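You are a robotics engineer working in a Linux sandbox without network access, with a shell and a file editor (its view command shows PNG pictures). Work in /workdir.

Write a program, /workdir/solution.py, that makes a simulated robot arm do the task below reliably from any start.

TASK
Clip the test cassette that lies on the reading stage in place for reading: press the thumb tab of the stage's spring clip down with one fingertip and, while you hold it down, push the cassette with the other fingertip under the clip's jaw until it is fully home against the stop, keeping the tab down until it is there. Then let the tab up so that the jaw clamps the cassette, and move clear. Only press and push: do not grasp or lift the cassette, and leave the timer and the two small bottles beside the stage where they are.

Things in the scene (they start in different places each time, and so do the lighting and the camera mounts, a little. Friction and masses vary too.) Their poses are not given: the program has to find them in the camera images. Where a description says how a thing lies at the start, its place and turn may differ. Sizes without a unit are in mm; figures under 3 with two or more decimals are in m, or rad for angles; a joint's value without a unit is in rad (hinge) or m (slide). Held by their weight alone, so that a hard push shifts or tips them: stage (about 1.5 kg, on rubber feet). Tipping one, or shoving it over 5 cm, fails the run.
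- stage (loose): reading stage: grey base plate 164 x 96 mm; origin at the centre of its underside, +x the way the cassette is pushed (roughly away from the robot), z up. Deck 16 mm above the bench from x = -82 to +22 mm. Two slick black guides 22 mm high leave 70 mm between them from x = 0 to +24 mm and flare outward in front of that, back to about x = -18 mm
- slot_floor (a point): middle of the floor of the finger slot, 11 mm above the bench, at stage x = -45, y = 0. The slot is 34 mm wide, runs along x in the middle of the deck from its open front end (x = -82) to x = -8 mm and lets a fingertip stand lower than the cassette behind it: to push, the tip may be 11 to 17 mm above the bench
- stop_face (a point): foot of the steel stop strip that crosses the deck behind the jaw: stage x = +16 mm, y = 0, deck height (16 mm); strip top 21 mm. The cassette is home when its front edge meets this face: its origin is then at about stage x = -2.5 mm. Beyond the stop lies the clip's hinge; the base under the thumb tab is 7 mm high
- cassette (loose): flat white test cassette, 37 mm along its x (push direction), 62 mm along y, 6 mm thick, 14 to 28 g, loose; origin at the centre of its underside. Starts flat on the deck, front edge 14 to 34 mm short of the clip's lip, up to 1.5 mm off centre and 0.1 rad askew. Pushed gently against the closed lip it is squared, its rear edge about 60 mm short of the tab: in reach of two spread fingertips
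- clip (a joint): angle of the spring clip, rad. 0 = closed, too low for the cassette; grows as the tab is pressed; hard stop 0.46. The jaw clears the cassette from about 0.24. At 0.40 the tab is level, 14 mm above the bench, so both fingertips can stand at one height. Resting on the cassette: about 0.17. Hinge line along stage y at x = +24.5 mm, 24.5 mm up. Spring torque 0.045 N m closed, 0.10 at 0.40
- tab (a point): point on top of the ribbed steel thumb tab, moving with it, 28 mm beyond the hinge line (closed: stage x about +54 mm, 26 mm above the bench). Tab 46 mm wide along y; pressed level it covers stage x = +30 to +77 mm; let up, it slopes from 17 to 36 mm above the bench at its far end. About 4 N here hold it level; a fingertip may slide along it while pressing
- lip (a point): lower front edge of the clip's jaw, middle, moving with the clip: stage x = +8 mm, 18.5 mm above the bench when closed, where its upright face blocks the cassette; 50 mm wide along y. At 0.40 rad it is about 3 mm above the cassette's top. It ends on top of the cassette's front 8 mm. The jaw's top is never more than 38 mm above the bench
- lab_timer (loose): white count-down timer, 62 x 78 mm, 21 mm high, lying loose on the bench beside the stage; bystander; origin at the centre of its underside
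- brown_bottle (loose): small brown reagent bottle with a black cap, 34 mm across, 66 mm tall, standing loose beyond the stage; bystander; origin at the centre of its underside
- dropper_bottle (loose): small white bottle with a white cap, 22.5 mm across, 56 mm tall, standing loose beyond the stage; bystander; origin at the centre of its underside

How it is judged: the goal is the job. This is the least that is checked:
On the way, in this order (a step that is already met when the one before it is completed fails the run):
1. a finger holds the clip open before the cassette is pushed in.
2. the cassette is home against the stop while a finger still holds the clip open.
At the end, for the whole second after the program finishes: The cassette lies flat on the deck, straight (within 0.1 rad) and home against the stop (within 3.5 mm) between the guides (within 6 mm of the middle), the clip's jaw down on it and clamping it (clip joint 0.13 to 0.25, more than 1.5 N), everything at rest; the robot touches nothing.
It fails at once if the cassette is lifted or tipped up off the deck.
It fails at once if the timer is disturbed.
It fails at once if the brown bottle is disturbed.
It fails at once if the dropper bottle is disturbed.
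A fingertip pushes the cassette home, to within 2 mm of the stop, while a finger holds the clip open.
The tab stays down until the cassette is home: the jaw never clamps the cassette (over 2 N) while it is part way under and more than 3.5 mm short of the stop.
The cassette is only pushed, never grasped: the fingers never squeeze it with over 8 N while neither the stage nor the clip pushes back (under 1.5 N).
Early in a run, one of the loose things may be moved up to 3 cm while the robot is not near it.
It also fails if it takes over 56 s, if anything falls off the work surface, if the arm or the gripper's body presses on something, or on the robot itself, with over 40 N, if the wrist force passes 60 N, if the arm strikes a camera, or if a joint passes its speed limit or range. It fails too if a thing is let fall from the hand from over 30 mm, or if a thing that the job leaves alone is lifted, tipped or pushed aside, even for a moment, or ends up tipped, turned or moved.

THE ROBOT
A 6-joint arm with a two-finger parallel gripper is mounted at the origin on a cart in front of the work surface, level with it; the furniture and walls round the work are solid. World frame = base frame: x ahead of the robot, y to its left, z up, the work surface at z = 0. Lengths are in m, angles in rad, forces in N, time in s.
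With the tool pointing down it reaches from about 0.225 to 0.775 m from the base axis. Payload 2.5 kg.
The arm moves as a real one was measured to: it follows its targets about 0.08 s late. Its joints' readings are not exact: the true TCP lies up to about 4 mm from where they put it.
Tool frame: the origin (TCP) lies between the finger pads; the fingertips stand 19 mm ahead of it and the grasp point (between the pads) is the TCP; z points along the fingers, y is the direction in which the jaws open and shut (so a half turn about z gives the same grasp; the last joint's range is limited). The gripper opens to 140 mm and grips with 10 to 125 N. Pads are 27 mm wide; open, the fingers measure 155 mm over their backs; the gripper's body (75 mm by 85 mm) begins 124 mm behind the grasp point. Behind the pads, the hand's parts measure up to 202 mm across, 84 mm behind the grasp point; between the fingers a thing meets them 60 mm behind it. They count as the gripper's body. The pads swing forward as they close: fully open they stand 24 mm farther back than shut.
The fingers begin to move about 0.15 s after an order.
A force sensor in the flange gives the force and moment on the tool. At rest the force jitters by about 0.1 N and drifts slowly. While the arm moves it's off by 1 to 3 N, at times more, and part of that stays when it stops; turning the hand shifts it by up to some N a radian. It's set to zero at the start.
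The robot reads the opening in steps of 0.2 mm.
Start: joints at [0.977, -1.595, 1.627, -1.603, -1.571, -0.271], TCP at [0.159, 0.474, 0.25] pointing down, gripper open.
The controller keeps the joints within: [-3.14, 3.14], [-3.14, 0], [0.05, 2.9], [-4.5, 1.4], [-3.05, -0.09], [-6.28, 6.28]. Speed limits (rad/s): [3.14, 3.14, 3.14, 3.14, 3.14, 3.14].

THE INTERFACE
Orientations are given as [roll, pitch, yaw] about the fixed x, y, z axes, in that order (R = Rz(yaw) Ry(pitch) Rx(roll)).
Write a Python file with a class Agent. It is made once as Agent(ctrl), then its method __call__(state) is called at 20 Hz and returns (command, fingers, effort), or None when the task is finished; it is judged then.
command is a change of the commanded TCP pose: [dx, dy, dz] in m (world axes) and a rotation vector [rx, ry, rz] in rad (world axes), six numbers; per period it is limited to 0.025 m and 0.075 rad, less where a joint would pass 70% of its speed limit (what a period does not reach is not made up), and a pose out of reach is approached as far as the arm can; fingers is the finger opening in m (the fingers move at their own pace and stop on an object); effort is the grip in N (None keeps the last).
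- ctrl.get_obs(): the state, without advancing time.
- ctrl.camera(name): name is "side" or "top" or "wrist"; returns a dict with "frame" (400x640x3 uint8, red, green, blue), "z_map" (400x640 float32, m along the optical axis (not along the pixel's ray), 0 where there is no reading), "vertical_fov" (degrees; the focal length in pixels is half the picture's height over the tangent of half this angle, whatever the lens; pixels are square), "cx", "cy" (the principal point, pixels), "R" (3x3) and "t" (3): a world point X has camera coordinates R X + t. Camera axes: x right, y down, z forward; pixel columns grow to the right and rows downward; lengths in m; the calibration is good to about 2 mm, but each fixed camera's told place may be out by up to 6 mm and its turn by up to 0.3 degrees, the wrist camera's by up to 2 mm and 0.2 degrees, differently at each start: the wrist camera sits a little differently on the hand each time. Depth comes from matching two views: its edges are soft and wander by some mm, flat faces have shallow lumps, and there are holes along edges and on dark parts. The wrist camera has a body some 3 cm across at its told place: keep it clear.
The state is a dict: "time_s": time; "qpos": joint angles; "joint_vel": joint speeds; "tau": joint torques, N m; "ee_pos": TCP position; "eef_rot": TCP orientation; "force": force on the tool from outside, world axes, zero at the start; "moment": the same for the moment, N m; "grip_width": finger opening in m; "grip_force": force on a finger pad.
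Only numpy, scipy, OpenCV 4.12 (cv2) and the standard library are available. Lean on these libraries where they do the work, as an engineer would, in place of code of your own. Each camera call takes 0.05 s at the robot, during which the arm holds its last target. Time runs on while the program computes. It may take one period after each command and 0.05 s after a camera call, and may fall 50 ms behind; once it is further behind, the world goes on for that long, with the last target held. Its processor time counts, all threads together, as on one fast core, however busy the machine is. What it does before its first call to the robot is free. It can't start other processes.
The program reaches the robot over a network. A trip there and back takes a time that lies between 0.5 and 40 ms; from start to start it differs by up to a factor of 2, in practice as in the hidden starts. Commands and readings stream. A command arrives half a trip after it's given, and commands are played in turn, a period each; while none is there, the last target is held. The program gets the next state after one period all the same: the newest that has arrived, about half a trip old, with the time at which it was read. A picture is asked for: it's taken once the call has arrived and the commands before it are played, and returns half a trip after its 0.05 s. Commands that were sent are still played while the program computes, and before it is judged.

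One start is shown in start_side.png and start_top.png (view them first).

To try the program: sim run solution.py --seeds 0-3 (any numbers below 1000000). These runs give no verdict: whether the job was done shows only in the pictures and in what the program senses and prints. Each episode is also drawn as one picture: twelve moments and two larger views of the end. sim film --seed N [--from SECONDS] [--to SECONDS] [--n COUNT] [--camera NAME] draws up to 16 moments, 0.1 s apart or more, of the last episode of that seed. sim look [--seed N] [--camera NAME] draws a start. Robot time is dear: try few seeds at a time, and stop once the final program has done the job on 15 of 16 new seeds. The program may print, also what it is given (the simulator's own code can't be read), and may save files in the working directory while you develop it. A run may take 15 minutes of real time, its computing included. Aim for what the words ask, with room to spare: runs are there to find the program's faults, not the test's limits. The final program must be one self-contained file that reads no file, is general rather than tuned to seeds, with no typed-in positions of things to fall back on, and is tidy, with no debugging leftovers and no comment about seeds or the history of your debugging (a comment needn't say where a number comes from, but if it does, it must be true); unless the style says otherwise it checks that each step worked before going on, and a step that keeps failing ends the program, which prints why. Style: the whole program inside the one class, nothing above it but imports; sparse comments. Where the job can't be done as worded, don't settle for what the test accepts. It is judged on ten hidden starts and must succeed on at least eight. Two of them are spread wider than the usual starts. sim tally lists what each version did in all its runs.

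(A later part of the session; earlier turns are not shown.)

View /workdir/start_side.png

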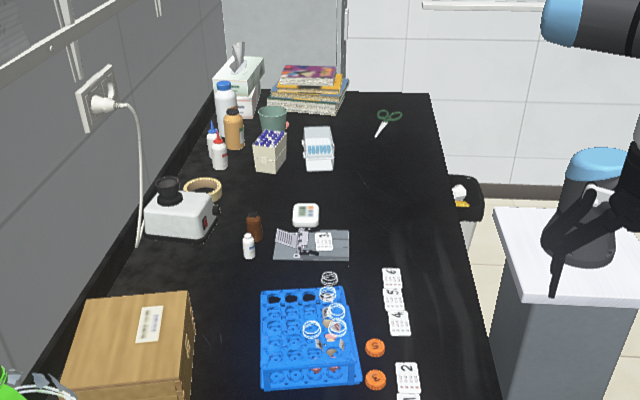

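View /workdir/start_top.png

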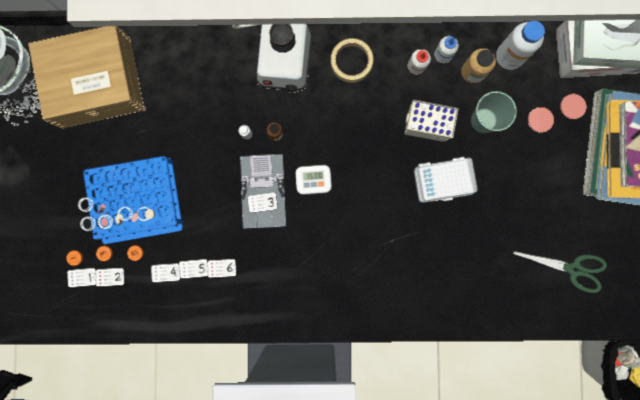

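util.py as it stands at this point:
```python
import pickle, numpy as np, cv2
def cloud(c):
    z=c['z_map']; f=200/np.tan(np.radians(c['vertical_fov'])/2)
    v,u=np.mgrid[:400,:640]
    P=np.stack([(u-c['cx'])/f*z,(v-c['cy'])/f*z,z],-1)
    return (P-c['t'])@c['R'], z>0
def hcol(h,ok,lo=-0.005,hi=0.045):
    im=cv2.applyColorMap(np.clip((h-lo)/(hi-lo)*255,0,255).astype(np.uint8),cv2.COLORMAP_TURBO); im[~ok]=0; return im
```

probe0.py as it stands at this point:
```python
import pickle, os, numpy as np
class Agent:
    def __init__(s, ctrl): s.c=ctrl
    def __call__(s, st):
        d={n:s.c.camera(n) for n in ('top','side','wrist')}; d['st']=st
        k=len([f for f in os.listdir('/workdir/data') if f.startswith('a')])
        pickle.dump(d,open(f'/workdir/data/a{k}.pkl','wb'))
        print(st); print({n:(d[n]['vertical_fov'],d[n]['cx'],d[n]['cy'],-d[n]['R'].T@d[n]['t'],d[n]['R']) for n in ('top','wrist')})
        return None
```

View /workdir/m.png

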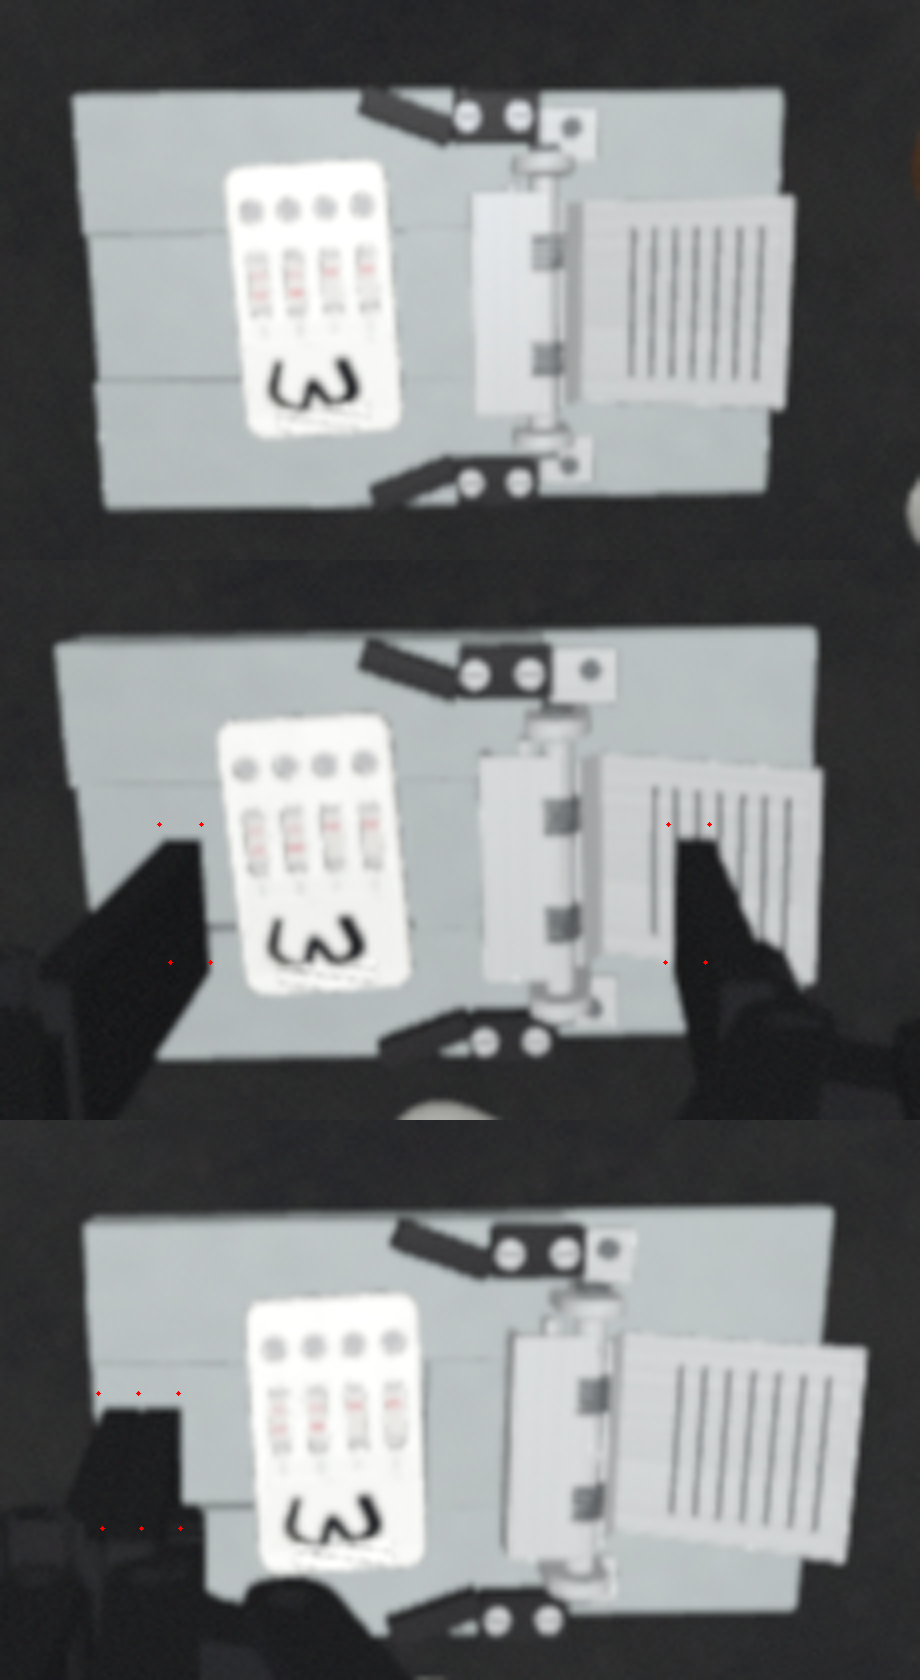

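```bash
cd /workdir; cat > solution.py <<'E'
import cv2
import numpy as np
from scipy.ndimage import gaussian_filter1d
from scipy.optimize import least_squares
from scipy.spatial.transform import Rotation


class Agent:
    """Holds the clip's tab down with one fingertip and pushes the cassette home with the other.

    The jaws open along the stage's x axis. Closing them while the hand advances moves the pushing
    finger up the slot and leaves the pressing finger in place on the tab.
    Lengths are in m and, unless named otherwise, in the stage's frame.
    """

    class Failure(Exception):
        pass

    PERIOD = 0.05
    TIME_LIMIT = 52.0
    ATTEMPTS = 3
    GRIP = 20.0

    HALF_LENGTH, HALF_WIDTH = 0.082, 0.048
    DECK_Z, BASE_Z = 0.016, 0.007
    HINGE_X, HINGE_Z = 0.0245, 0.0245
    TAB_LEVEL_ANGLE, TAB_LEVEL_Z = 0.40, 0.014
    CASSETTE_LENGTH, CASSETTE_WIDTH, CASSETTE_Z = 0.037, 0.062, 0.022
    HOME_REAR_X = 0.016 - CASSETTE_LENGTH
    PAD_HALF_WIDTH, PAD_THICKNESS = 0.0135, 0.0075

    PRESS_X = 0.054
    HOVER_Z = 0.055
    HOLD_ANGLE = 0.385
    CAMERA_HEIGHT = 0.32

    def __init__(self, ctrl):
        self.ctrl = ctrl
        self.state = None
        self.target = self.attitude = None
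        self.opening = 0.14
        self.origin, self.yaw = None, 0.0
        self.tip_error = np.zeros(3)
        self.tips = None
        self.job = self.run()

    def __call__(self, state):
        self.state = state
        if self.target is None:
            self.adopt_measured_pose()
        command = next(self.job, None)
        return None if command is None else (command, self.opening, self.GRIP)

    # ---- the job ----

    def run(self):
        for _ in range(self.ATTEMPTS):
            try:
                yield from self.clip_cassette()
                print("Done: the cassette is home and clamped.")
                return
            except self.Failure as failure:
                print(f"Attempt failed: {failure}.")
                yield from self.withdraw()
            if self.state["time_s"] > self.TIME_LIMIT - 22.0:
                break
        print("Giving up: no attempts or time left.")

    def clip_cassette(self):
        if self.origin is None:
            self.find_stage(self.ctrl.camera("top"), centre=(0.52, 0.0), span=(0.34, 0.55), cell=0.004)
        shot = yield from self.survey()
        rear, side, skew = self.measure_cassette(shot)
        if abs(side) > 0.010 or abs(skew) > 0.3:
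            raise self.Failure("the cassette is not lined up with the guides")
        yield from self.calibrate_fingertips()
        yield from self.press_tab(rear - self.PAD_HALF_WIDTH * abs(skew) - 0.004)
        yield from self.push_home()
        yield from self.withdraw()
        yield from self.check_clamped()

    def survey(self):
        """Measures the stage from straight above until two looks in a row agree."""
        for look in range(5):
            before = self.origin.copy()
            shot = yield from self.look_down(self.CAMERA_HEIGHT + (0.06 if look == 0 else 0.0))
            if look and np.linalg.norm(self.origin - before) < 0.003:
                return shot
        raise self.Failure("the stage's measured place does not settle")

    def look_down(self, height):
        shot = self.ctrl.camera("wrist")
        mount = self.attitude.inv().apply(-shot["R"].T @ shot["t"] - self.state["ee_pos"])
        attitude = self.hand_attitude()
        yield from self.travel(self.origin + [0, 0, height] - attitude.apply(mount), attitude)
        shot = self.ctrl.camera("wrist")
        try:
            self.find_stage(shot, centre=self.origin[:2], span=(0.17, 0.17), cell=0.003)
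            self.refine_stage(shot)
        except self.Failure:
            self.origin = None
            raise
        return shot

    def calibrate_fingertips(self):
        """Finds the camera's mounting error from the fingertips' outlines against the stage."""
        self.opening, self.tip_error = 0.085, np.zeros(3)
        yield from self.travel(self.tcp_for((-0.040, 0.045, self.HOVER_Z)), self.hand_attitude())
        yield from self.await_fingers()
        shot = self.ctrl.camera("wrist")
        self.tip_error = self.measure_tip_error(shot)
        shift = self.fit_outline(shot, self.stage_outline()[:4], 0.006, "stage")
        if np.linalg.norm(shift[:2]) > 0.003:
            raise self.Failure("the stage has moved since it was measured")

    def press_tab(self, push_x):
        self.tips = np.array([push_x, self.PRESS_X, self.HOVER_Z])
        self.opening = self.PRESS_X - push_x
        if self.opening > 0.138:
            raise self.Failure("the cassette is too far from the tab for the fingers to span")
        yield from self.travel(self.tcp_for(self.tips), self.hand_attitude())
        yield from self.await_fingers()
        yield from self.move_tips(z=0.036, speed=0.04)
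        yield from self.wait(0.3)
        unloaded = self.state["force"][2]

        def blocked():
            return self.state["force"][2] - unloaded > 9.0

        yield from self.move_tips(z=0.026, speed=0.012, stop=blocked)
        height = 0.0165
        for _ in range(4):
            if (yield from self.move_tips(z=height, speed=0.005, stop=blocked)):
                raise self.Failure("a fingertip was blocked on its way down")
            yield from self.wait(0.3)
            angle = self.measure_clip(self.ctrl.camera("wrist"))
            if abs(angle - self.HOLD_ANGLE) < 0.02:
                return
            lever = self.PRESS_X + self.PAD_THICKNESS - self.HINGE_X
            height += np.clip((angle - self.HOLD_ANGLE) * lever, -0.002, 0.002)
        raise self.Failure(f"the clip did not open as it should ({angle:.2f} rad)")

    def push_home(self):
        home = self.HOME_REAR_X
        unloaded = self.push_force()
        if self.tips[0] < home - 0.006:
            jammed = yield from self.move_tips(push_x=home - 0.006, speed=0.012,
                                               stop=lambda: self.push_force() - unloaded > 9.0)
            if jammed:
                raise self.Failure("the cassette jammed on its way in")
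            yield from self.wait(0.3)
        if self.measure_clip(self.ctrl.camera("wrist")) < 0.30:
            raise self.Failure("the tab came up during the push")

        # With the opening fixed the finger slides on the tab, so its drag is steady and the stop stands out.
        yield from self.slide_tips(home - 0.0025, speed=0.004)
        drag = self.push_force()
        for limit in (home + 0.0015, home + 0.003):
            yield from self.slide_tips(limit, speed=0.002, stop=lambda: self.push_force() - drag > 2.0)
            yield from self.wait(0.25)
            gap = self.measure_gap(self.ctrl.camera("wrist"))
            if gap < 0.001:
                return
        raise self.Failure(f"the cassette stopped {gap * 1e3:.1f} mm short of the stop")

    def withdraw(self):
        """Eases off the cassette, so as not to drag it up, then lets the tab rise and lifts clear."""
        if self.tips is None:
            return
        if self.tips[2] < self.CASSETTE_Z:
            yield from self.slide_tips(self.tips[0] - 0.0025, speed=0.006)
            yield from self.wait(0.15)
        yield from self.move_tips(z=max(self.tips[2], 0.034), speed=0.015)
        yield from self.move_tips(z=0.09, speed=0.1)
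        self.tips = None

    def check_clamped(self):
        self.opening = 0.14
        shot = yield from self.look_down(self.CAMERA_HEIGHT)
        rear, side, skew = self.measure_cassette(shot)
        angle = self.measure_clip(shot)
        gap = self.HOME_REAR_X - rear
        found = f"gap {gap * 1e3:.1f} mm, off centre {side * 1e3:.1f} mm, askew {skew:.3f} rad, clip {angle:.2f} rad"
        if abs(gap) > 0.002 or abs(side) > 0.005 or abs(skew) > 0.07 or not 0.11 < angle < 0.26:
            raise self.Failure(f"the cassette is not clamped at home ({found})")
        print(f"Checked: {found}.")

    # ---- motion ----

    def adopt_measured_pose(self):
        self.target = np.array(self.state["ee_pos"], float)
        self.attitude = Rotation.from_euler("xyz", self.state["eef_rot"])

    def hand_attitude(self):
        return Rotation.from_euler("xyz", [np.pi, 0.0, self.yaw + np.pi / 2])

    @staticmethod
    def tip_length(opening):
        """How far the fingertips stand ahead of the TCP: they swing on a link as the jaws open."""
        link, shut = 0.1, -0.06
        return 0.019 - link * (np.sqrt(1 - shut ** 2) - np.sqrt(1 - (shut + opening / (2 * link)) ** 2))

    def tcp_for(self, tips):
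        """World TCP for fingertips at (pushing face x, pressing face x, height)."""
        push_x, press_x, z = tips
        middle = np.array([(push_x + press_x) / 2, 0.0, z + self.tip_length(press_x - push_x)])
        return self.to_world(middle - self.tip_error)

    def push_force(self):
        return -self.state["force"][:2] @ np.array([np.cos(self.yaw), np.sin(self.yaw)])

    def command(self, position, attitude):
        change = np.r_[position - self.target, (attitude * self.attitude.inv()).as_rotvec()]
        self.target, self.attitude = position, attitude
        return change

    def wait(self, seconds):
        for _ in range(round(seconds / self.PERIOD)):
            yield np.zeros(6)

    def await_fingers(self):
        for _ in range(50):
            if abs(self.state["grip_width"] - self.opening) < 0.0005:
                return
            yield from self.wait(self.PERIOD)
        raise self.Failure("the fingers did not reach their opening")

    def travel(self, position, attitude):
        """Moves through free space and comes to rest."""
        for _ in range(3):
            start, turned = self.target, self.attitude
            turn = (attitude * turned.inv()).as_rotvec()
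            distance = np.linalg.norm(position - start)
            seconds = max(distance / 0.27, 2.2 * np.sqrt(distance), np.linalg.norm(turn) / 0.8, 0.2)
            for phase in np.linspace(0, np.pi, int(seconds / self.PERIOD) + 1)[1:]:
                share = (1 - np.cos(phase)) / 2
                yield self.command(start + share * (position - start), Rotation.from_rotvec(share * turn) * turned)
            yield from self.wait(0.4)
            if np.linalg.norm(self.state["ee_pos"] - position) < 0.0007:
                return
            self.adopt_measured_pose()
        raise self.Failure("the arm cannot reach the stage")

    def move_tips(self, speed, push_x=None, press_x=None, z=None, stop=lambda: False):
        """Moves the fingertips in a straight line; returns whether `stop` cut the move short."""
        goal = np.array([old if new is None else new for old, new in zip(self.tips, (push_x, press_x, z))])
        steps = int(np.ceil(np.abs(goal - self.tips).max() / (speed * self.PERIOD)))
        for tips in np.linspace(self.tips, goal, steps + 1)[1:]:
            if stop():
                return True
            self.tips, self.opening = tips, tips[1] - tips[0]
            yield self.command(self.tcp_for(tips), self.attitude)
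        return stop()

    def slide_tips(self, push_x, speed, stop=lambda: False):
        return (yield from self.move_tips(speed, push_x, push_x + self.opening, stop=stop))

    # ---- vision ----

    def to_world(self, points):
        return points @ Rotation.from_euler("z", self.yaw).as_matrix().T + self.origin

    def to_stage(self, points):
        return (points - self.origin) @ Rotation.from_euler("z", self.yaw).as_matrix()

    @staticmethod
    def focal_length(shot):
        return shot["frame"].shape[0] / 2 / np.tan(np.radians(shot["vertical_fov"]) / 2)

    def project(self, shot, world):
        x, y, z = np.moveaxis(world @ shot["R"].T + shot["t"], -1, 0)
        focal = self.focal_length(shot)
        return np.float32(x / z * focal + shot["cx"]), np.float32(y / z * focal + shot["cy"]), z

    def cloud(self, shot):
        rows, cols = np.nonzero(shot["z_map"])
        focal = self.focal_length(shot)
        rays = np.c_[(cols - shot["cx"]) / focal, (rows - shot["cy"]) / focal, np.ones(len(rows))]
        points = self.to_stage((rays * shot["z_map"][rows, cols, None] - shot["t"]) @ shot["R"])
        return self.crop(points, (-0.09, 0.09), (-0.05, 0.05), (-0.01, 0.045))

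    def crop(self, points, xs, ys, zs=(-1.0, 1.0)):
        low, high = np.transpose([xs, ys, zs])
        inside = points[((points > low) & (points < high)).all(axis=1)]
        if len(inside) < 20:
            raise self.Failure("the depth picture does not show the stage's parts where they should be")
        return inside

    def find_stage(self, shot, centre, span, cell):
        """Looks for a low, light plate of the stage's size with dark bench round it."""
        x, y = np.meshgrid(*(np.arange(c - s, c + s, cell) for c, s in zip(centre, span)))
        u, v, expected = self.project(shot, np.dstack([x, y, np.full_like(x, self.DECK_Z)]))
        grey = cv2.remap(shot["frame"].min(axis=2), u, v, cv2.INTER_LINEAR)
        depth = cv2.remap(shot["z_map"], u, v, cv2.INTER_NEAREST)
        low = np.abs(depth - expected) < 0.03
        if not low.any():
            raise self.Failure("the bench is not in view")
        plate = np.float32((grey > np.percentile(grey[low], 30) + 40) & (low | (depth == 0)))
        reach = int(0.112 / cell)
        a, b = np.meshgrid(*[np.arange(-reach, reach + 1) * cell] * 2)
        matches = []
        for yaw in np.arange(-1.3, 1.3, 0.04):
            cos, sin = np.cos(yaw), np.sin(yaw)
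            outside = np.maximum(np.abs(a * cos + b * sin) - self.HALF_LENGTH,
                                 np.abs(b * cos - a * sin) - self.HALF_WIDTH)
            body, rim = outside < 0, (outside > 0) & (outside < 0.012)
            scores = cv2.filter2D(plate, -1, np.float32(body / body.sum() - rim / rim.sum()),
                                  borderType=cv2.BORDER_CONSTANT)
            best = scores.argmax()
            matches.append((scores.flat[best], x.flat[best], y.flat[best], yaw))
        score, x, y, yaw = max(matches)
        if score < 0.55:
            raise self.Failure("the stage is not in view")
        self.origin, self.yaw = np.array([x, y, 0.0]), yaw

    def stage_outline(self):
        """The plate's top edges as (start, end, outward normal); the first four are on the camera's side."""
        length, width, deck, base = self.HALF_LENGTH, self.HALF_WIDTH, self.DECK_Z, self.BASE_Z
        return [edge for s in (1, -1) for edge in (
            ((-length, s * 0.020, deck), (-length, s * 0.045, deck), (-1, 0)),
            ((-0.078, s * width, deck), (-0.026, s * width, deck), (0, s)),
            ((0.040, s * width, base), (0.078, s * width, base), (0, s)),
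            ((length, s * 0.030, base), (length, s * 0.045, base), (1, 0)))]

    def refine_stage(self, shot):
        for reach in (0.007, 0.003):
            points = self.cloud(shot)
            points[:, 1] = np.abs(points[:, 1])
            deck = np.median(self.crop(points, (-0.076, -0.028), (0.037, 0.043))[:, 2])
            base = np.median(self.crop(points, (0.042, 0.076), (0.031, 0.043))[:, 2])
            if abs(deck - base - self.DECK_Z + self.BASE_Z) > 0.005:
                raise self.Failure("the plate in view does not have the stage's shape")
            self.origin[2] += (deck - self.DECK_Z + base - self.BASE_Z) / 2
            dx, dy, turn = self.fit_outline(shot, self.stage_outline(), reach, "stage")
            self.origin, self.yaw = self.to_world(np.array([dx, dy, 0.0])), self.yaw + turn

    def edge_offsets(self, shot, edges, reach):
        """Points on the edges, their normals, and how far along these the picture steps from light to dark."""
        points = np.vstack([np.linspace(start, end, 12) for start, end, _ in edges])
        normals = np.repeat([(*normal, 0.0) for _, _, normal in edges], 12, axis=0)
        pitch = 0.0001
        offsets = np.arange(-reach, reach, pitch)
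        u, v, _ = self.project(shot, self.to_world(points[:, None] + offsets[:, None] * normals[:, None]))
        light = np.float32(shot["frame"].mean(axis=2) / 255) ** 2.2
        drop = -gaussian_filter1d(cv2.remap(light, u, v, cv2.INTER_CUBIC), 0.0005 / pitch, order=1, mode="nearest")
        seen = drop.max(axis=1) / pitch > 8.0
        return points[seen], normals[seen], offsets[drop.argmax(axis=1)][seen]

    def fit_outline(self, shot, edges, reach, name):
        """The shift and turn (dx, dy, angle) that lay the edges on the picture."""
        points, normals, offsets = self.edge_offsets(shot, edges, reach)
        if len(offsets) >= 8 * len(edges):
            model = np.c_[normals[:, :2], points[:, 0] * normals[:, 1] - points[:, 1] * normals[:, 0]]
            fit = least_squares(lambda q: (model @ q - offsets) * 1e3, np.zeros(3), loss="soft_l1", f_scale=0.3)
            if np.median(np.abs(fit.fun)) < 1.0:
                return fit.x
        raise self.Failure(f"the {name}'s outline is not clear in the picture")

    def edge_shift(self, shot, edge, reach, name):
        offsets = self.edge_offsets(shot, [edge], reach)[2]
        if len(offsets) < 6:
            raise self.Failure(f"the {name}'s edge is not clear in the picture")
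        return np.median(offsets)

    def measure_tip_error(self, shot):
        """Where the fingertips appear in the picture, less where the arm puts them."""
        opening = self.state["grip_width"]
        x, y, z = self.to_stage(self.state["ee_pos"]) - [0, 0, self.tip_length(opening)]
        flank, shifts = y + self.PAD_HALF_WIDTH, []
        for s in (-1, 1):
            face = x + s * opening / 2
            dx = s * self.edge_shift(shot, ((face, y - 0.004, z), (face, y + 0.007, z), (s, 0)), 0.006, "fingertip")
            ends = [(face + dx + s * inset, flank, z) for inset in (0.0015, 0.005)]
            shifts.append((dx, -self.edge_shift(shot, (*ends, (0, -1)), 0.006, "fingertip"), 0.0))
        if np.abs(np.subtract(*shifts)).max() > 0.003:
            raise self.Failure("the two fingertips disagree about the camera's place")
        return np.array([shifts[0][0], *np.mean(shifts, axis=0)[1:]])

    def measure_cassette(self, shot):
        """The x of the middle of the cassette's rear edge, its y and its turn."""
        z = self.CASSETTE_Z
        top = self.crop(self.cloud(shot), (-0.085, 0.002), (-0.012, 0.012), (z - 0.004, z + 0.004))
        rear, side, skew = np.percentile(top[:, 0], 1.5), 0.0, 0.0
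        half = self.CASSETTE_WIDTH / 2
        outline = [((0, -0.025), (0, 0), (-1, 0)), ((0, 0), (0, 0.025), (-1, 0)),
                   ((0.005, half), (0.017, half), (0, 1)), ((0.005, -half), (0.017, -half), (0, -1))]
        for reach in (0.006, 0.003, 0.002):
            turn = Rotation.from_euler("z", skew).as_matrix()[:2, :2]
            edges = [((*(turn @ a + (rear, side)), z), (*(turn @ b + (rear, side)), z), turn @ n)
                     for a, b, n in outline]
            dx, dy, angle = self.fit_outline(shot, edges, reach, "cassette")
            rear, side, skew = rear + dx - angle * side, side + dy + angle * rear, skew + angle
        return rear, side, skew

    def measure_gap(self, shot):
        """How far the cassette is short of the stop, from the part of its rear edge beside the finger."""
        x, z = self.HOME_REAR_X, self.CASSETTE_Z
        return self.edge_shift(shot, ((x, 0.018, z), (x, 0.025, z), (-1, 0)), 0.008, "cassette")

    def measure_clip(self, shot):
        """The clip's angle, from the tab's height over the base beside it."""
        points = self.cloud(shot)
        base = np.median(self.crop(points, (0.040, 0.060), (0.031, 0.043))[:, 2])
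        tab = self.crop(points, (0.041, self.PRESS_X - 0.004), (-0.016, 0.016))
        along, up = tab[:, 0] - self.HINGE_X, tab[:, 2] - base + self.BASE_Z - self.HINGE_Z
        slope = np.arctan2(up, along) + np.arcsin((self.HINGE_Z - self.TAB_LEVEL_Z) / np.hypot(up, along))
        return self.TAB_LEVEL_ANGLE - np.median(slope)
E
cat > off.py <<'E'
from util import *; from solution import Agent; import time
np.set_printoptions(precision=4,suppress=True,linewidth=150)
a=Agent(None)
for k in range(3):
    a.find_stage(pickle.load(open(f'data/a{k}.pkl','rb'))['top'],(.52,0),(.34,.55),.004); print(a.origin,a.yaw)
log,pics,pose=pickle.load(open('data/b0.pkl','rb'))
a.origin=np.array([*pose[:2],0])
for c,st in pics[:2]:
    t=time.time(); a.find_stage(c,a.origin[:2],(.17,.17),.003); print(a.origin,a.yaw); a.refine_stage(c); print(a.origin,a.yaw,time.time()-t)
    for e in a.stage_outline(): print('  ',a.edge_offsets(c,[e],.003)[2]*1e3)
    print(a.measure_cassette(c),a.measure_clip(c))
    r,s,k=a.measure_cassette(c); print('front',a.edge_shift(c,((r+.037,-.01,.022),(r+.037,.01,.022),(1,0)),.003,''))
c,a.state=pics[3]; print(a.measure_tip_error(c), a.fit_outline(c,a.stage_outline()[:4],.006,''),a.measure_clip(c))
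E
python3 off.py
```

```text
[ 0.62  -0.102  0.   ] -0.3399999999999992
[ 0.612 -0.034  0.   ] -0.3799999999999992
[ 0.572 -0.014  0.   ] 0.38000000000000145
[ 0.607 -0.037  0.   ] -0.3799999999999992
[ 0.6062 -0.0384 -0.0012] -0.3864228189931598 0.16362595558166504
   [ 0.2  0.3 -0.  -0.1 -0.2 -0.2 -0.2 -0.   0.3  0.2 -0.  -0.1]
   [ 0.2  0.2  0.1  0.1  0.1 -0.  -0.  -0.  -0.1 -0.   0.1  0.1]
   [-0.  -0.1 -0.1  0.3  0.2  0.2  0.2  0.2  0.1  0.1 -0.  -0. ]
   [-0.  -0.  -0.1 -0.1 -0.1 -0.1 -0.1 -0.1 -0.  -0.  -0.  -0. ]
   [ 0.1 -0.1 -0.2 -0.1 -0.   0.1  0.3  0.4  0.3 -0.  -0.2 -0.1]
   [-0.  -0.1 -0.1 -0.1 -0.  -0.   0.1  0.1  0.2  0.2  0.3  0.3]
   [-0.  -0.  -0.  -0.   0.1  0.1  0.3  0.3  0.3  0.4  0.3 -0.2]
   [ 0.1  0.1  0.1  0.2  0.2  0.2  0.1 -0.  -0.  -0.  -0.  -0. ]
(np.float64(-0.046170986487875564), np.float64(0.0006091090029919936), np.float64(0.044259491521556484)) -0.009414117906972719
front -0.0006500000000000041
[ 0.6072 -0.0374  0.    ] -0.3799999999999992
[ 0.6067 -0.038  -0.0006] -0.3866135741802264 0.15084290504455566
   [-0.1 -0.2 -0.1  0.1  0.1 -0.1 -0.1 -0.2 -0.   0.1 -0.1 -0.2]
   [ 0.1  0.1  0.1 -0.   0.3  0.3  0.3  0.2  0.1  0.1  0.1  0.1]
   [ 0.1 -0.1 -0.1 -0.1 -0.1 -0.2 -0.2 -0.2 -0.2 -0.2 -0.1 -0. ]
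   [ 0.1 -0.  -0.1 -0.1 -0.1 -0.2 -0.2 -0.2 -0.2 -0.1 -0.1 -0.1]
   [ 0.2 -0.1 -0.1 -0.   0.2  0.4 -0.  -0.1 -0.   0.1  0.3  0.1]
   [-0.  -0.  -0.  -0.  -0.   0.1  0.1  0.1  0.2  0.2  0.4  0.4]
   [-0.1  0.1  0.1  0.1  0.1 -0.3 -0.2 -0.2 -0.2 -0.2 -0.3 -0.3]
   [-0.   0.1  0.1  0.3  0.4  0.4  0.1  0.1  0.2  0.2 -0.  -0.1]
(np.float64(-0.04611812958411348), np.float64(0.0005841400125522571), np.float64(0.042152740797463756)) -0.013111161024427886
front -0.0007500000000000039
[ 0.0001 -0.0026  0.    ] [0.0005 0.     0.0009] -0.011871120372218047
```

```bash
cd /workdir; cat > tail.py <<'E'


import pickle, os
_Base = Agent
class _Ctrl:
    def __init__(s, c, a): s.c, s.a = c, a
    def camera(s, n):
        r = s.c.camera(n); s.a.pics.append((n, r, s.a.state)); return r
class Agent(_Base):
    def __init__(s, ctrl):
        s.pics, s.log = [], []
        super().__init__(_Ctrl(ctrl, s))
        for n in ('measure_cassette','measure_clip','measure_gap','measure_tip_error'):
            def w(shot, f=getattr(s,n), n=n):
                r=f(shot); print(f"{s.state['time_s']:.1f}", n, np.round(r,4), None if s.tips is None else np.round(s.tips*1e3,1), np.round(s.origin,4), round(s.yaw,3)); return r
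            setattr(s,n,w)
    def __call__(s, st):
        r = super().__call__(st)
        s.log.append((st, None if s.tips is None else s.tips.copy(), s.yaw))
        if r is None:
            k=len([f for f in os.listdir('/workdir/data') if f.startswith('r')])
            pickle.dump((s.log,s.pics),open(f'/workdir/data/r{k}.pkl','wb')); print('log',k)
        return r
E
cat > tr.py <<'E'
import sys; from util import *
np.set_printoptions(precision=2,suppress=True,linewidth=150)
log,pics=pickle.load(open(f'data/r{sys.argv[1]}.pkl','rb'))
for i,(st,t,y) in enumerate(log):
    if t is not None and t[2]<.04 and i%int(sys.argv[2])==0:
        f=st['force']; c,s=np.cos(y),np.sin(y)
        print(f"{st['time_s']:.2f}",t*1e3,np.array([-(f[0]*c+f[1]*s),f[1]*c-f[0]*s,f[2]]),f"w {st['grip_width']*1e3:.1f} g {st['grip_force']:.1f}")
E
cat solution.py tail.py > dev.py; sim run dev.py --seeds 0; python3 tr.py 0 2
```

```text
seed 0: ran (21.74 s, 0.62 s of it while the program computed)
  peaks (forces smoothed over 0.04 s; joint_speed as a share of its limit): {'wrist_N': 8.88, 'joint_speed': 0.33}
  printed:
    4.5 measure_cassette [-0.0461  0.0005  0.0428] None [ 0.6067 -0.0378 -0.0009] -0.386
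    5.7 measure_tip_error [ 0.0001 -0.0026  0.    ] None [ 0.6067 -0.0378 -0.0009] -0.386
    10.3 measure_clip 0.3128 [-50.7  54.   16.5] [ 0.6067 -0.0378 -0.0009] -0.386
    11.1 measure_clip 0.3761 [-50.7  54.   14.5] [ 0.6067 -0.0378 -0.0009] -0.386
    13.4 measure_clip 0.363 [-27.   54.   14.5] [ 0.6067 -0.0378 -0.0009] -0.386
    16.4 measure_gap -0.0011 [-20.1  60.9  14.5] [ 0.6067 -0.0378 -0.0009] -0.386
    20.1 measure_cassette [-0.0203  0.0006  0.0026] None [ 0.6067 -0.0377 -0.0009] -0.386
    20.1 measure_clip 0.155 None [ 0.6067 -0.0377 -0.0009] -0.386
    Checked: gap -0.7 mm, off centre 0.6 mm, askew 0.003 rad, clip 0.15 rad.
    Done: the cassette is home and clamped.
    log 0
seed 0 drawn, picture: /workdir/pics/film_5_0.png
1 run
6.78 [-50.67  54.    39.8 ] [ 0.12 -0.04 -0.22] w 104.7 g 0.0
6.88 [-50.67  54.    36.  ] [-0.01  0.37  0.21] w 104.7 g 0.0
6.97 [-50.67  54.    36.  ] [-0.02  0.28  0.23] w 104.7 g 0.0
7.08 [-50.67  54.    36.  ] [-0.07  0.03 -0.38] w 104.7 g 0.0
7.17 [-50.67  54.    36.  ] [ 0.26  0.25 -0.32] w 104.7 g 0.0
7.28 [-50.67  54.    34.82] [-0.08  0.24 -0.41] w 104.7 g 0.0
7.38 [-50.67  54.    33.65] [-0.51  0.29 -0.17] w 104.7 g 0.0
7.47 [-50.67  54.    32.47] [-0.53  0.15 -0.5 ] w 104.7 g 0.0
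7.58 [-50.67  54.    31.29] [-0.56  0.65 -0.31] w 104.7 g 0.0
7.67 [-50.67  54.    30.12] [-0.3   0.59 -0.2 ] w 104.7 g 0.0
7.78 [-50.67  54.    28.94] [-0.47  0.94 -0.29] w 104.7 g 0.0
7.88 [-50.67  54.    27.76] [-0.59  0.96 -0.11] w 104.7 g 0.0
7.97 [-50.67  54.    26.59] [-0.41  0.1   0.99] w 104.7 g 0.5
8.07 [-50.67  54.    25.75] [-0.65  0.98  1.29] w 104.7 g 0.6
8.18 [-50.67  54.    25.25] [-0.69  0.66  1.41] w 104.7 g 0.6
8.28 [-50.67  54.    24.75] [-0.73  0.4   1.54] w 104.7 g 0.6
8.38 [-50.67  54.    24.25] [-0.67 -0.04  1.43] w 104.7 g 0.7
8.47 [-50.67  54.    23.75] [-0.55 -0.03  2.13] w 104.7 g 0.7
8.57 [-50.67  54.    23.25] [-0.58  0.03  1.73] w 104.7 g 0.7
8.68 [-50.67  54.    22.75] [-0.46 -0.08  1.64] w 104.7 g 0.8
8.78 [-50.67  54.    22.25] [-1.03  0.3   1.71] w 104.7 g 0.8
8.88 [-50.67  54.    21.75] [-0.26  0.01  1.55] w 104.7 g 0.8
8.97 [-50.67  54.    21.25] [-0.34 -0.43  2.11] w 104.7 g 0.9
9.07 [-50.67  54.    20.75] [ 0.18 -0.43  2.15] w 104.7 g 1.0
9.18 [-50.67  54.    20.25] [ 0.45 -0.26  2.32] w 104.7 g 1.0
9.28 [-50.67  54.    19.75] [ 0.76 -0.02  2.78] w 104.7 g 1.1
9.38 [-50.67  54.    19.25] [0.66 0.13 2.54] w 104.7 g 1.2
9.47 [-50.67  54.    18.75] [ 0.96 -0.14  2.53] w 104.7 g 1.2
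9.57 [-50.67  54.    18.25] [ 1.47 -0.26  2.4 ] w 104.7 g 1.3
9.68 [-50.67  54.    17.75] [ 1.91 -0.91  2.88] w 104.7 g 1.4
9.78 [-50.67  54.    17.25] [ 2.43 -0.81  2.99] w 104.7 g 1.5
9.88 [-50.67  54.    16.75] [ 2.96 -0.51  3.27] w 104.7 g 1.7
9.97 [-50.67  54.    16.5 ] [ 3.77 -0.97  3.79] w 104.7 g 1.8
10.07 [-50.67  54.    16.5 ] [ 4.31 -0.78  3.94] w 104.7 g 1.9
10.18 [-50.67  54.    16.5 ] [ 3.07 -0.44  3.78] w 104.7 g 1.8
10.28 [-50.67  54.    16.25] [ 3.11 -0.52  3.83] w 104.7 g 1.8
10.46 [-50.67  54.    15.75] [ 3.5  -0.43  3.97] w 104.7 g 1.8
10.56 [-50.67  54.    15.25] [ 3.39 -0.21  3.99] w 104.7 g 1.8
10.66 [-50.67  54.    14.75] [ 2.57 -0.36  4.07] w 104.7 g 1.8
10.76 [-50.67  54.    14.5 ] [ 4.02 -0.52  4.62] w 104.7 g 2.0
10.86 [-50.67  54.    14.5 ] [ 3.61 -0.11  4.69] w 104.7 g 2.0
10.96 [-50.67  54.    14.5 ] [ 4.01 -0.07  4.56] w 104.7 g 2.1
11.06 [-50.07  54.    14.5 ] [ 3.78 -0.29  4.62] w 104.7 g 2.1
11.24 [-48.89  54.    14.5 ] [ 3.46 -0.02  4.04] w 104.7 g 1.9
11.34 [-47.71  54.    14.5 ] [ 3.08 -0.1   3.44] w 104.2 g 1.8
11.44 [-46.52  54.    14.5 ] [ 2.86 -0.58  3.14] w 103.0 g 1.8
11.54 [-45.34  54.    14.5 ] [ 2.79 -0.37  3.15] w 101.9 g 1.8
11.64 [-44.16  54.    14.5 ] [ 3.17 -0.55  3.97] w 100.7 g 1.8
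11.74 [-42.97  54.    14.5 ] [ 2.5  -0.53  3.36] w 99.4 g 1.8
11.84 [-41.79  54.    14.5 ] [ 2.61 -0.61  3.24] w 98.2 g 1.8
11.94 [-40.61  54.    14.5 ] [2.24 0.14 3.16] w 97.1 g 1.8
12.04 [-39.42  54.    14.5 ] [ 2.42 -0.4   3.04] w 95.9 g 1.8
12.14 [-38.24  54.    14.5 ] [ 2.32 -0.26  2.96] w 94.8 g 1.8
12.24 [-37.06  54.    14.5 ] [ 2.54 -0.05  2.97] w 93.6 g 1.8
12.34 [-35.87  54.    14.5 ] [ 2.77 -0.02  3.29] w 92.2 g 1.8
12.44 [-34.69  54.    14.5 ] [3.23 0.14 3.27] w 91.1 g 1.8
12.54 [-33.51  54.    14.5 ] [2.53 0.02 3.2 ] w 89.9 g 1.8
12.64 [-32.32  54.    14.5 ] [2.64 0.07 3.43] w 88.8 g 1.8
12.74 [-31.14  54.    14.5 ] [ 2.49 -0.04  3.51] w 87.6 g 1.8
12.84 [-29.96  54.    14.5 ] [2.48 0.08 3.47] w 86.5 g 1.8
12.94 [-28.77  54.    14.5 ] [ 2.37 -0.24  3.33] w 85.3 g 1.8
13.04 [-27.59  54.    14.5 ] [ 2.14 -0.19  3.63] w 84.0 g 1.8
13.14 [-27.   54.   14.5] [ 2.03 -0.28  3.56] w 82.8 g 1.8
13.24 [-27.   54.   14.5] [ 1.56 -0.33  3.08] w 81.7 g 1.7
13.34 [-27.   54.   14.5] [ 0.88 -0.27  2.88] w 81.0 g 1.5
13.44 [-26.81  54.19  14.5 ] [ 0.92 -0.36  2.72] w 81.0 g 1.5
13.62 [-26.42  54.58  14.5 ] [ 1.39 -0.61  2.96] w 81.0 g 1.6
13.72 [-26.03  54.97  14.5 ] [ 3.71 -0.83  3.7 ] w 81.0 g 2.0
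13.82 [-25.64  55.36  14.5 ] [ 3.37 -0.4   3.73] w 81.0 g 2.0
13.93 [-25.25  55.75  14.5 ] [ 3.35 -0.39  4.02] w 81.0 g 1.9
14.03 [-24.86  56.14  14.5 ] [ 3.64 -0.09  3.67] w 81.0 g 1.9
14.12 [-24.47  56.53  14.5 ] [3.7  0.14 3.61] w 81.0 g 1.9
14.22 [-24.08  56.92  14.5 ] [3.63 0.37 3.63] w 81.0 g 1.8
14.32 [-23.69  57.31  14.5 ] [3.45 0.21 3.45] w 81.0 g 1.8
14.43 [-23.4  57.6  14.5] [ 3.36 -0.1   3.38] w 81.0 g 1.8
14.53 [-23.2  57.8  14.5] [ 3.39 -0.13  3.81] w 81.0 g 1.8
14.62 [-23.   58.   14.5] [ 3.2  -0.41  3.21] w 81.0 g 1.8
14.72 [-22.8  58.2  14.5] [ 3.31 -0.23  3.24] w 81.0 g 1.8
14.82 [-22.6  58.4  14.5] [ 3.23 -0.    3.29] w 81.0 g 1.7
14.93 [-22.4  58.6  14.5] [ 2.83 -0.15  3.01] w 81.0 g 1.7
15.03 [-22.2  58.8  14.5] [ 3.18 -0.21  3.22] w 81.0 g 1.7
15.12 [-22.   59.   14.5] [ 3.38 -0.13  3.36] w 81.0 g 1.7
15.22 [-21.8  59.2  14.5] [ 3.26 -0.15  3.63] w 81.0 g 1.7
15.32 [-21.6  59.4  14.5] [ 3.11 -0.22  3.2 ] w 81.0 g 1.7
15.43 [-21.4  59.6  14.5] [ 2.83 -0.28  3.32] w 81.0 g 1.7
15.53 [-21.2  59.8  14.5] [ 3.25 -0.51  2.93] w 81.0 g 1.7
15.62 [-21.   60.   14.5] [2.7  0.01 3.01] w 81.0 g 1.7
15.72 [-20.8  60.2  14.5] [ 2.64 -0.14  3.09] w 81.0 g 1.6
15.82 [-20.6  60.4  14.5] [ 2.85 -0.1   2.74] w 81.0 g 1.6
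15.93 [-20.4  60.6  14.5] [3.07 0.18 2.67] w 81.0 g 1.7
16.02 [-20.2  60.8  14.5] [ 4.23 -0.1   4.11] w 81.0 g 2.2
16.12 [-20.1  60.9  14.5] [5.6  0.04 4.68] w 81.0 g 2.9
16.23 [-20.1  60.9  14.5] [ 6.58 -0.12  5.51] w 81.0 g 3.3
16.32 [-20.1  60.9  14.5] [ 6.86 -0.33  5.74] w 81.0 g 3.4
16.51 [-20.66  60.34  14.5 ] [ 6.78 -0.14  5.54] w 81.0 g 3.3
16.61 [-21.21  59.79  14.5 ] [3.49 0.39 3.08] w 81.0 g 2.3
16.71 [-21.77  59.23  14.5 ] [0.3  0.81 2.09] w 81.0 g 1.3
16.81 [-22.32  58.68  14.5 ] [-1.27  0.77  1.39] w 81.0 g 1.0
16.91 [-22.6  58.4  14.5] [-2.23  0.32  1.65] w 81.0 g 1.0
17.01 [-22.6  58.4  14.5] [-2.16 -0.03  1.62] w 81.0 g 1.0
17.11 [-22.6   58.4   15.94] [-2.06  0.21  1.87] w 81.0 g 1.0
17.21 [-22.6   58.4   17.39] [-2.    0.23  1.03] w 81.0 g 0.9
17.31 [-22.6   58.4   18.83] [-1.35 -0.19  1.09] w 81.0 g 0.8
17.41 [-22.6   58.4   20.28] [-2.02 -0.26  0.84] w 81.0 g 0.8
17.51 [-22.6   58.4   21.72] [-1.77 -0.99  0.62] w 81.0 g 0.7
17.61 [-22.6   58.4   23.17] [-0.79  0.06  0.28] w 81.0 g 0.7
17.71 [-22.6   58.4   24.61] [-0.48 -0.43  0.42] w 81.0 g 0.6
17.81 [-22.6   58.4   26.06] [ 0.34  0.24 -0.8 ] w 81.0 g 0.0
17.91 [-22.6  58.4  27.5] [ 0.09  0.48 -0.98] w 81.0 g 0.0
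18.01 [-22.6   58.4   28.94] [-0.23  0.28 -0.17] w 81.0 g 0.0
18.11 [-22.6   58.4   30.39] [-0.36  0.45 -0.27] w 81.0 g 0.0
18.21 [-22.6   58.4   31.83] [ 0.24 -0.05 -0.84] w 81.0 g 0.0
18.31 [-22.6   58.4   33.28] [-0.57 -0.32 -0.28] w 81.0 g 0.0
18.41 [-22.6   58.4   38.67] [-0.49 -0.29 -0.21] w 81.0 g 0.0
```

View /workdir/pics/film_5_0.png

```bash
cd /workdir; cat > pv.py <<'E'
import sys; from util import *
log,pics=pickle.load(open(f'data/r{sys.argv[1]}.pkl','rb'))
rows=[]
for n,c,st in pics[-6:]:
    if n!='wrist': continue
    P,ok=cloud(c); sl=np.s_[60:290,170:450] if st['ee_pos'][2]>.09 else np.s_[130:360,150:430]
    im=cv2.resize(np.hstack([c['frame'][sl][...,::-1],hcol(P[...,2],ok)[sl]]),None,fx=1.7,fy=1.7,interpolation=cv2.INTER_CUBIC)
    cv2.putText(im,f"{st['time_s']:.1f}",(5,20),0,.7,(0,255,255),2); rows.append(im)
cv2.imwrite('m.png',np.vstack([np.hstack(rows[i:i+2]) for i in (0,2,4)]))
E
python3 pv.py 0
```

View /workdir/m.png

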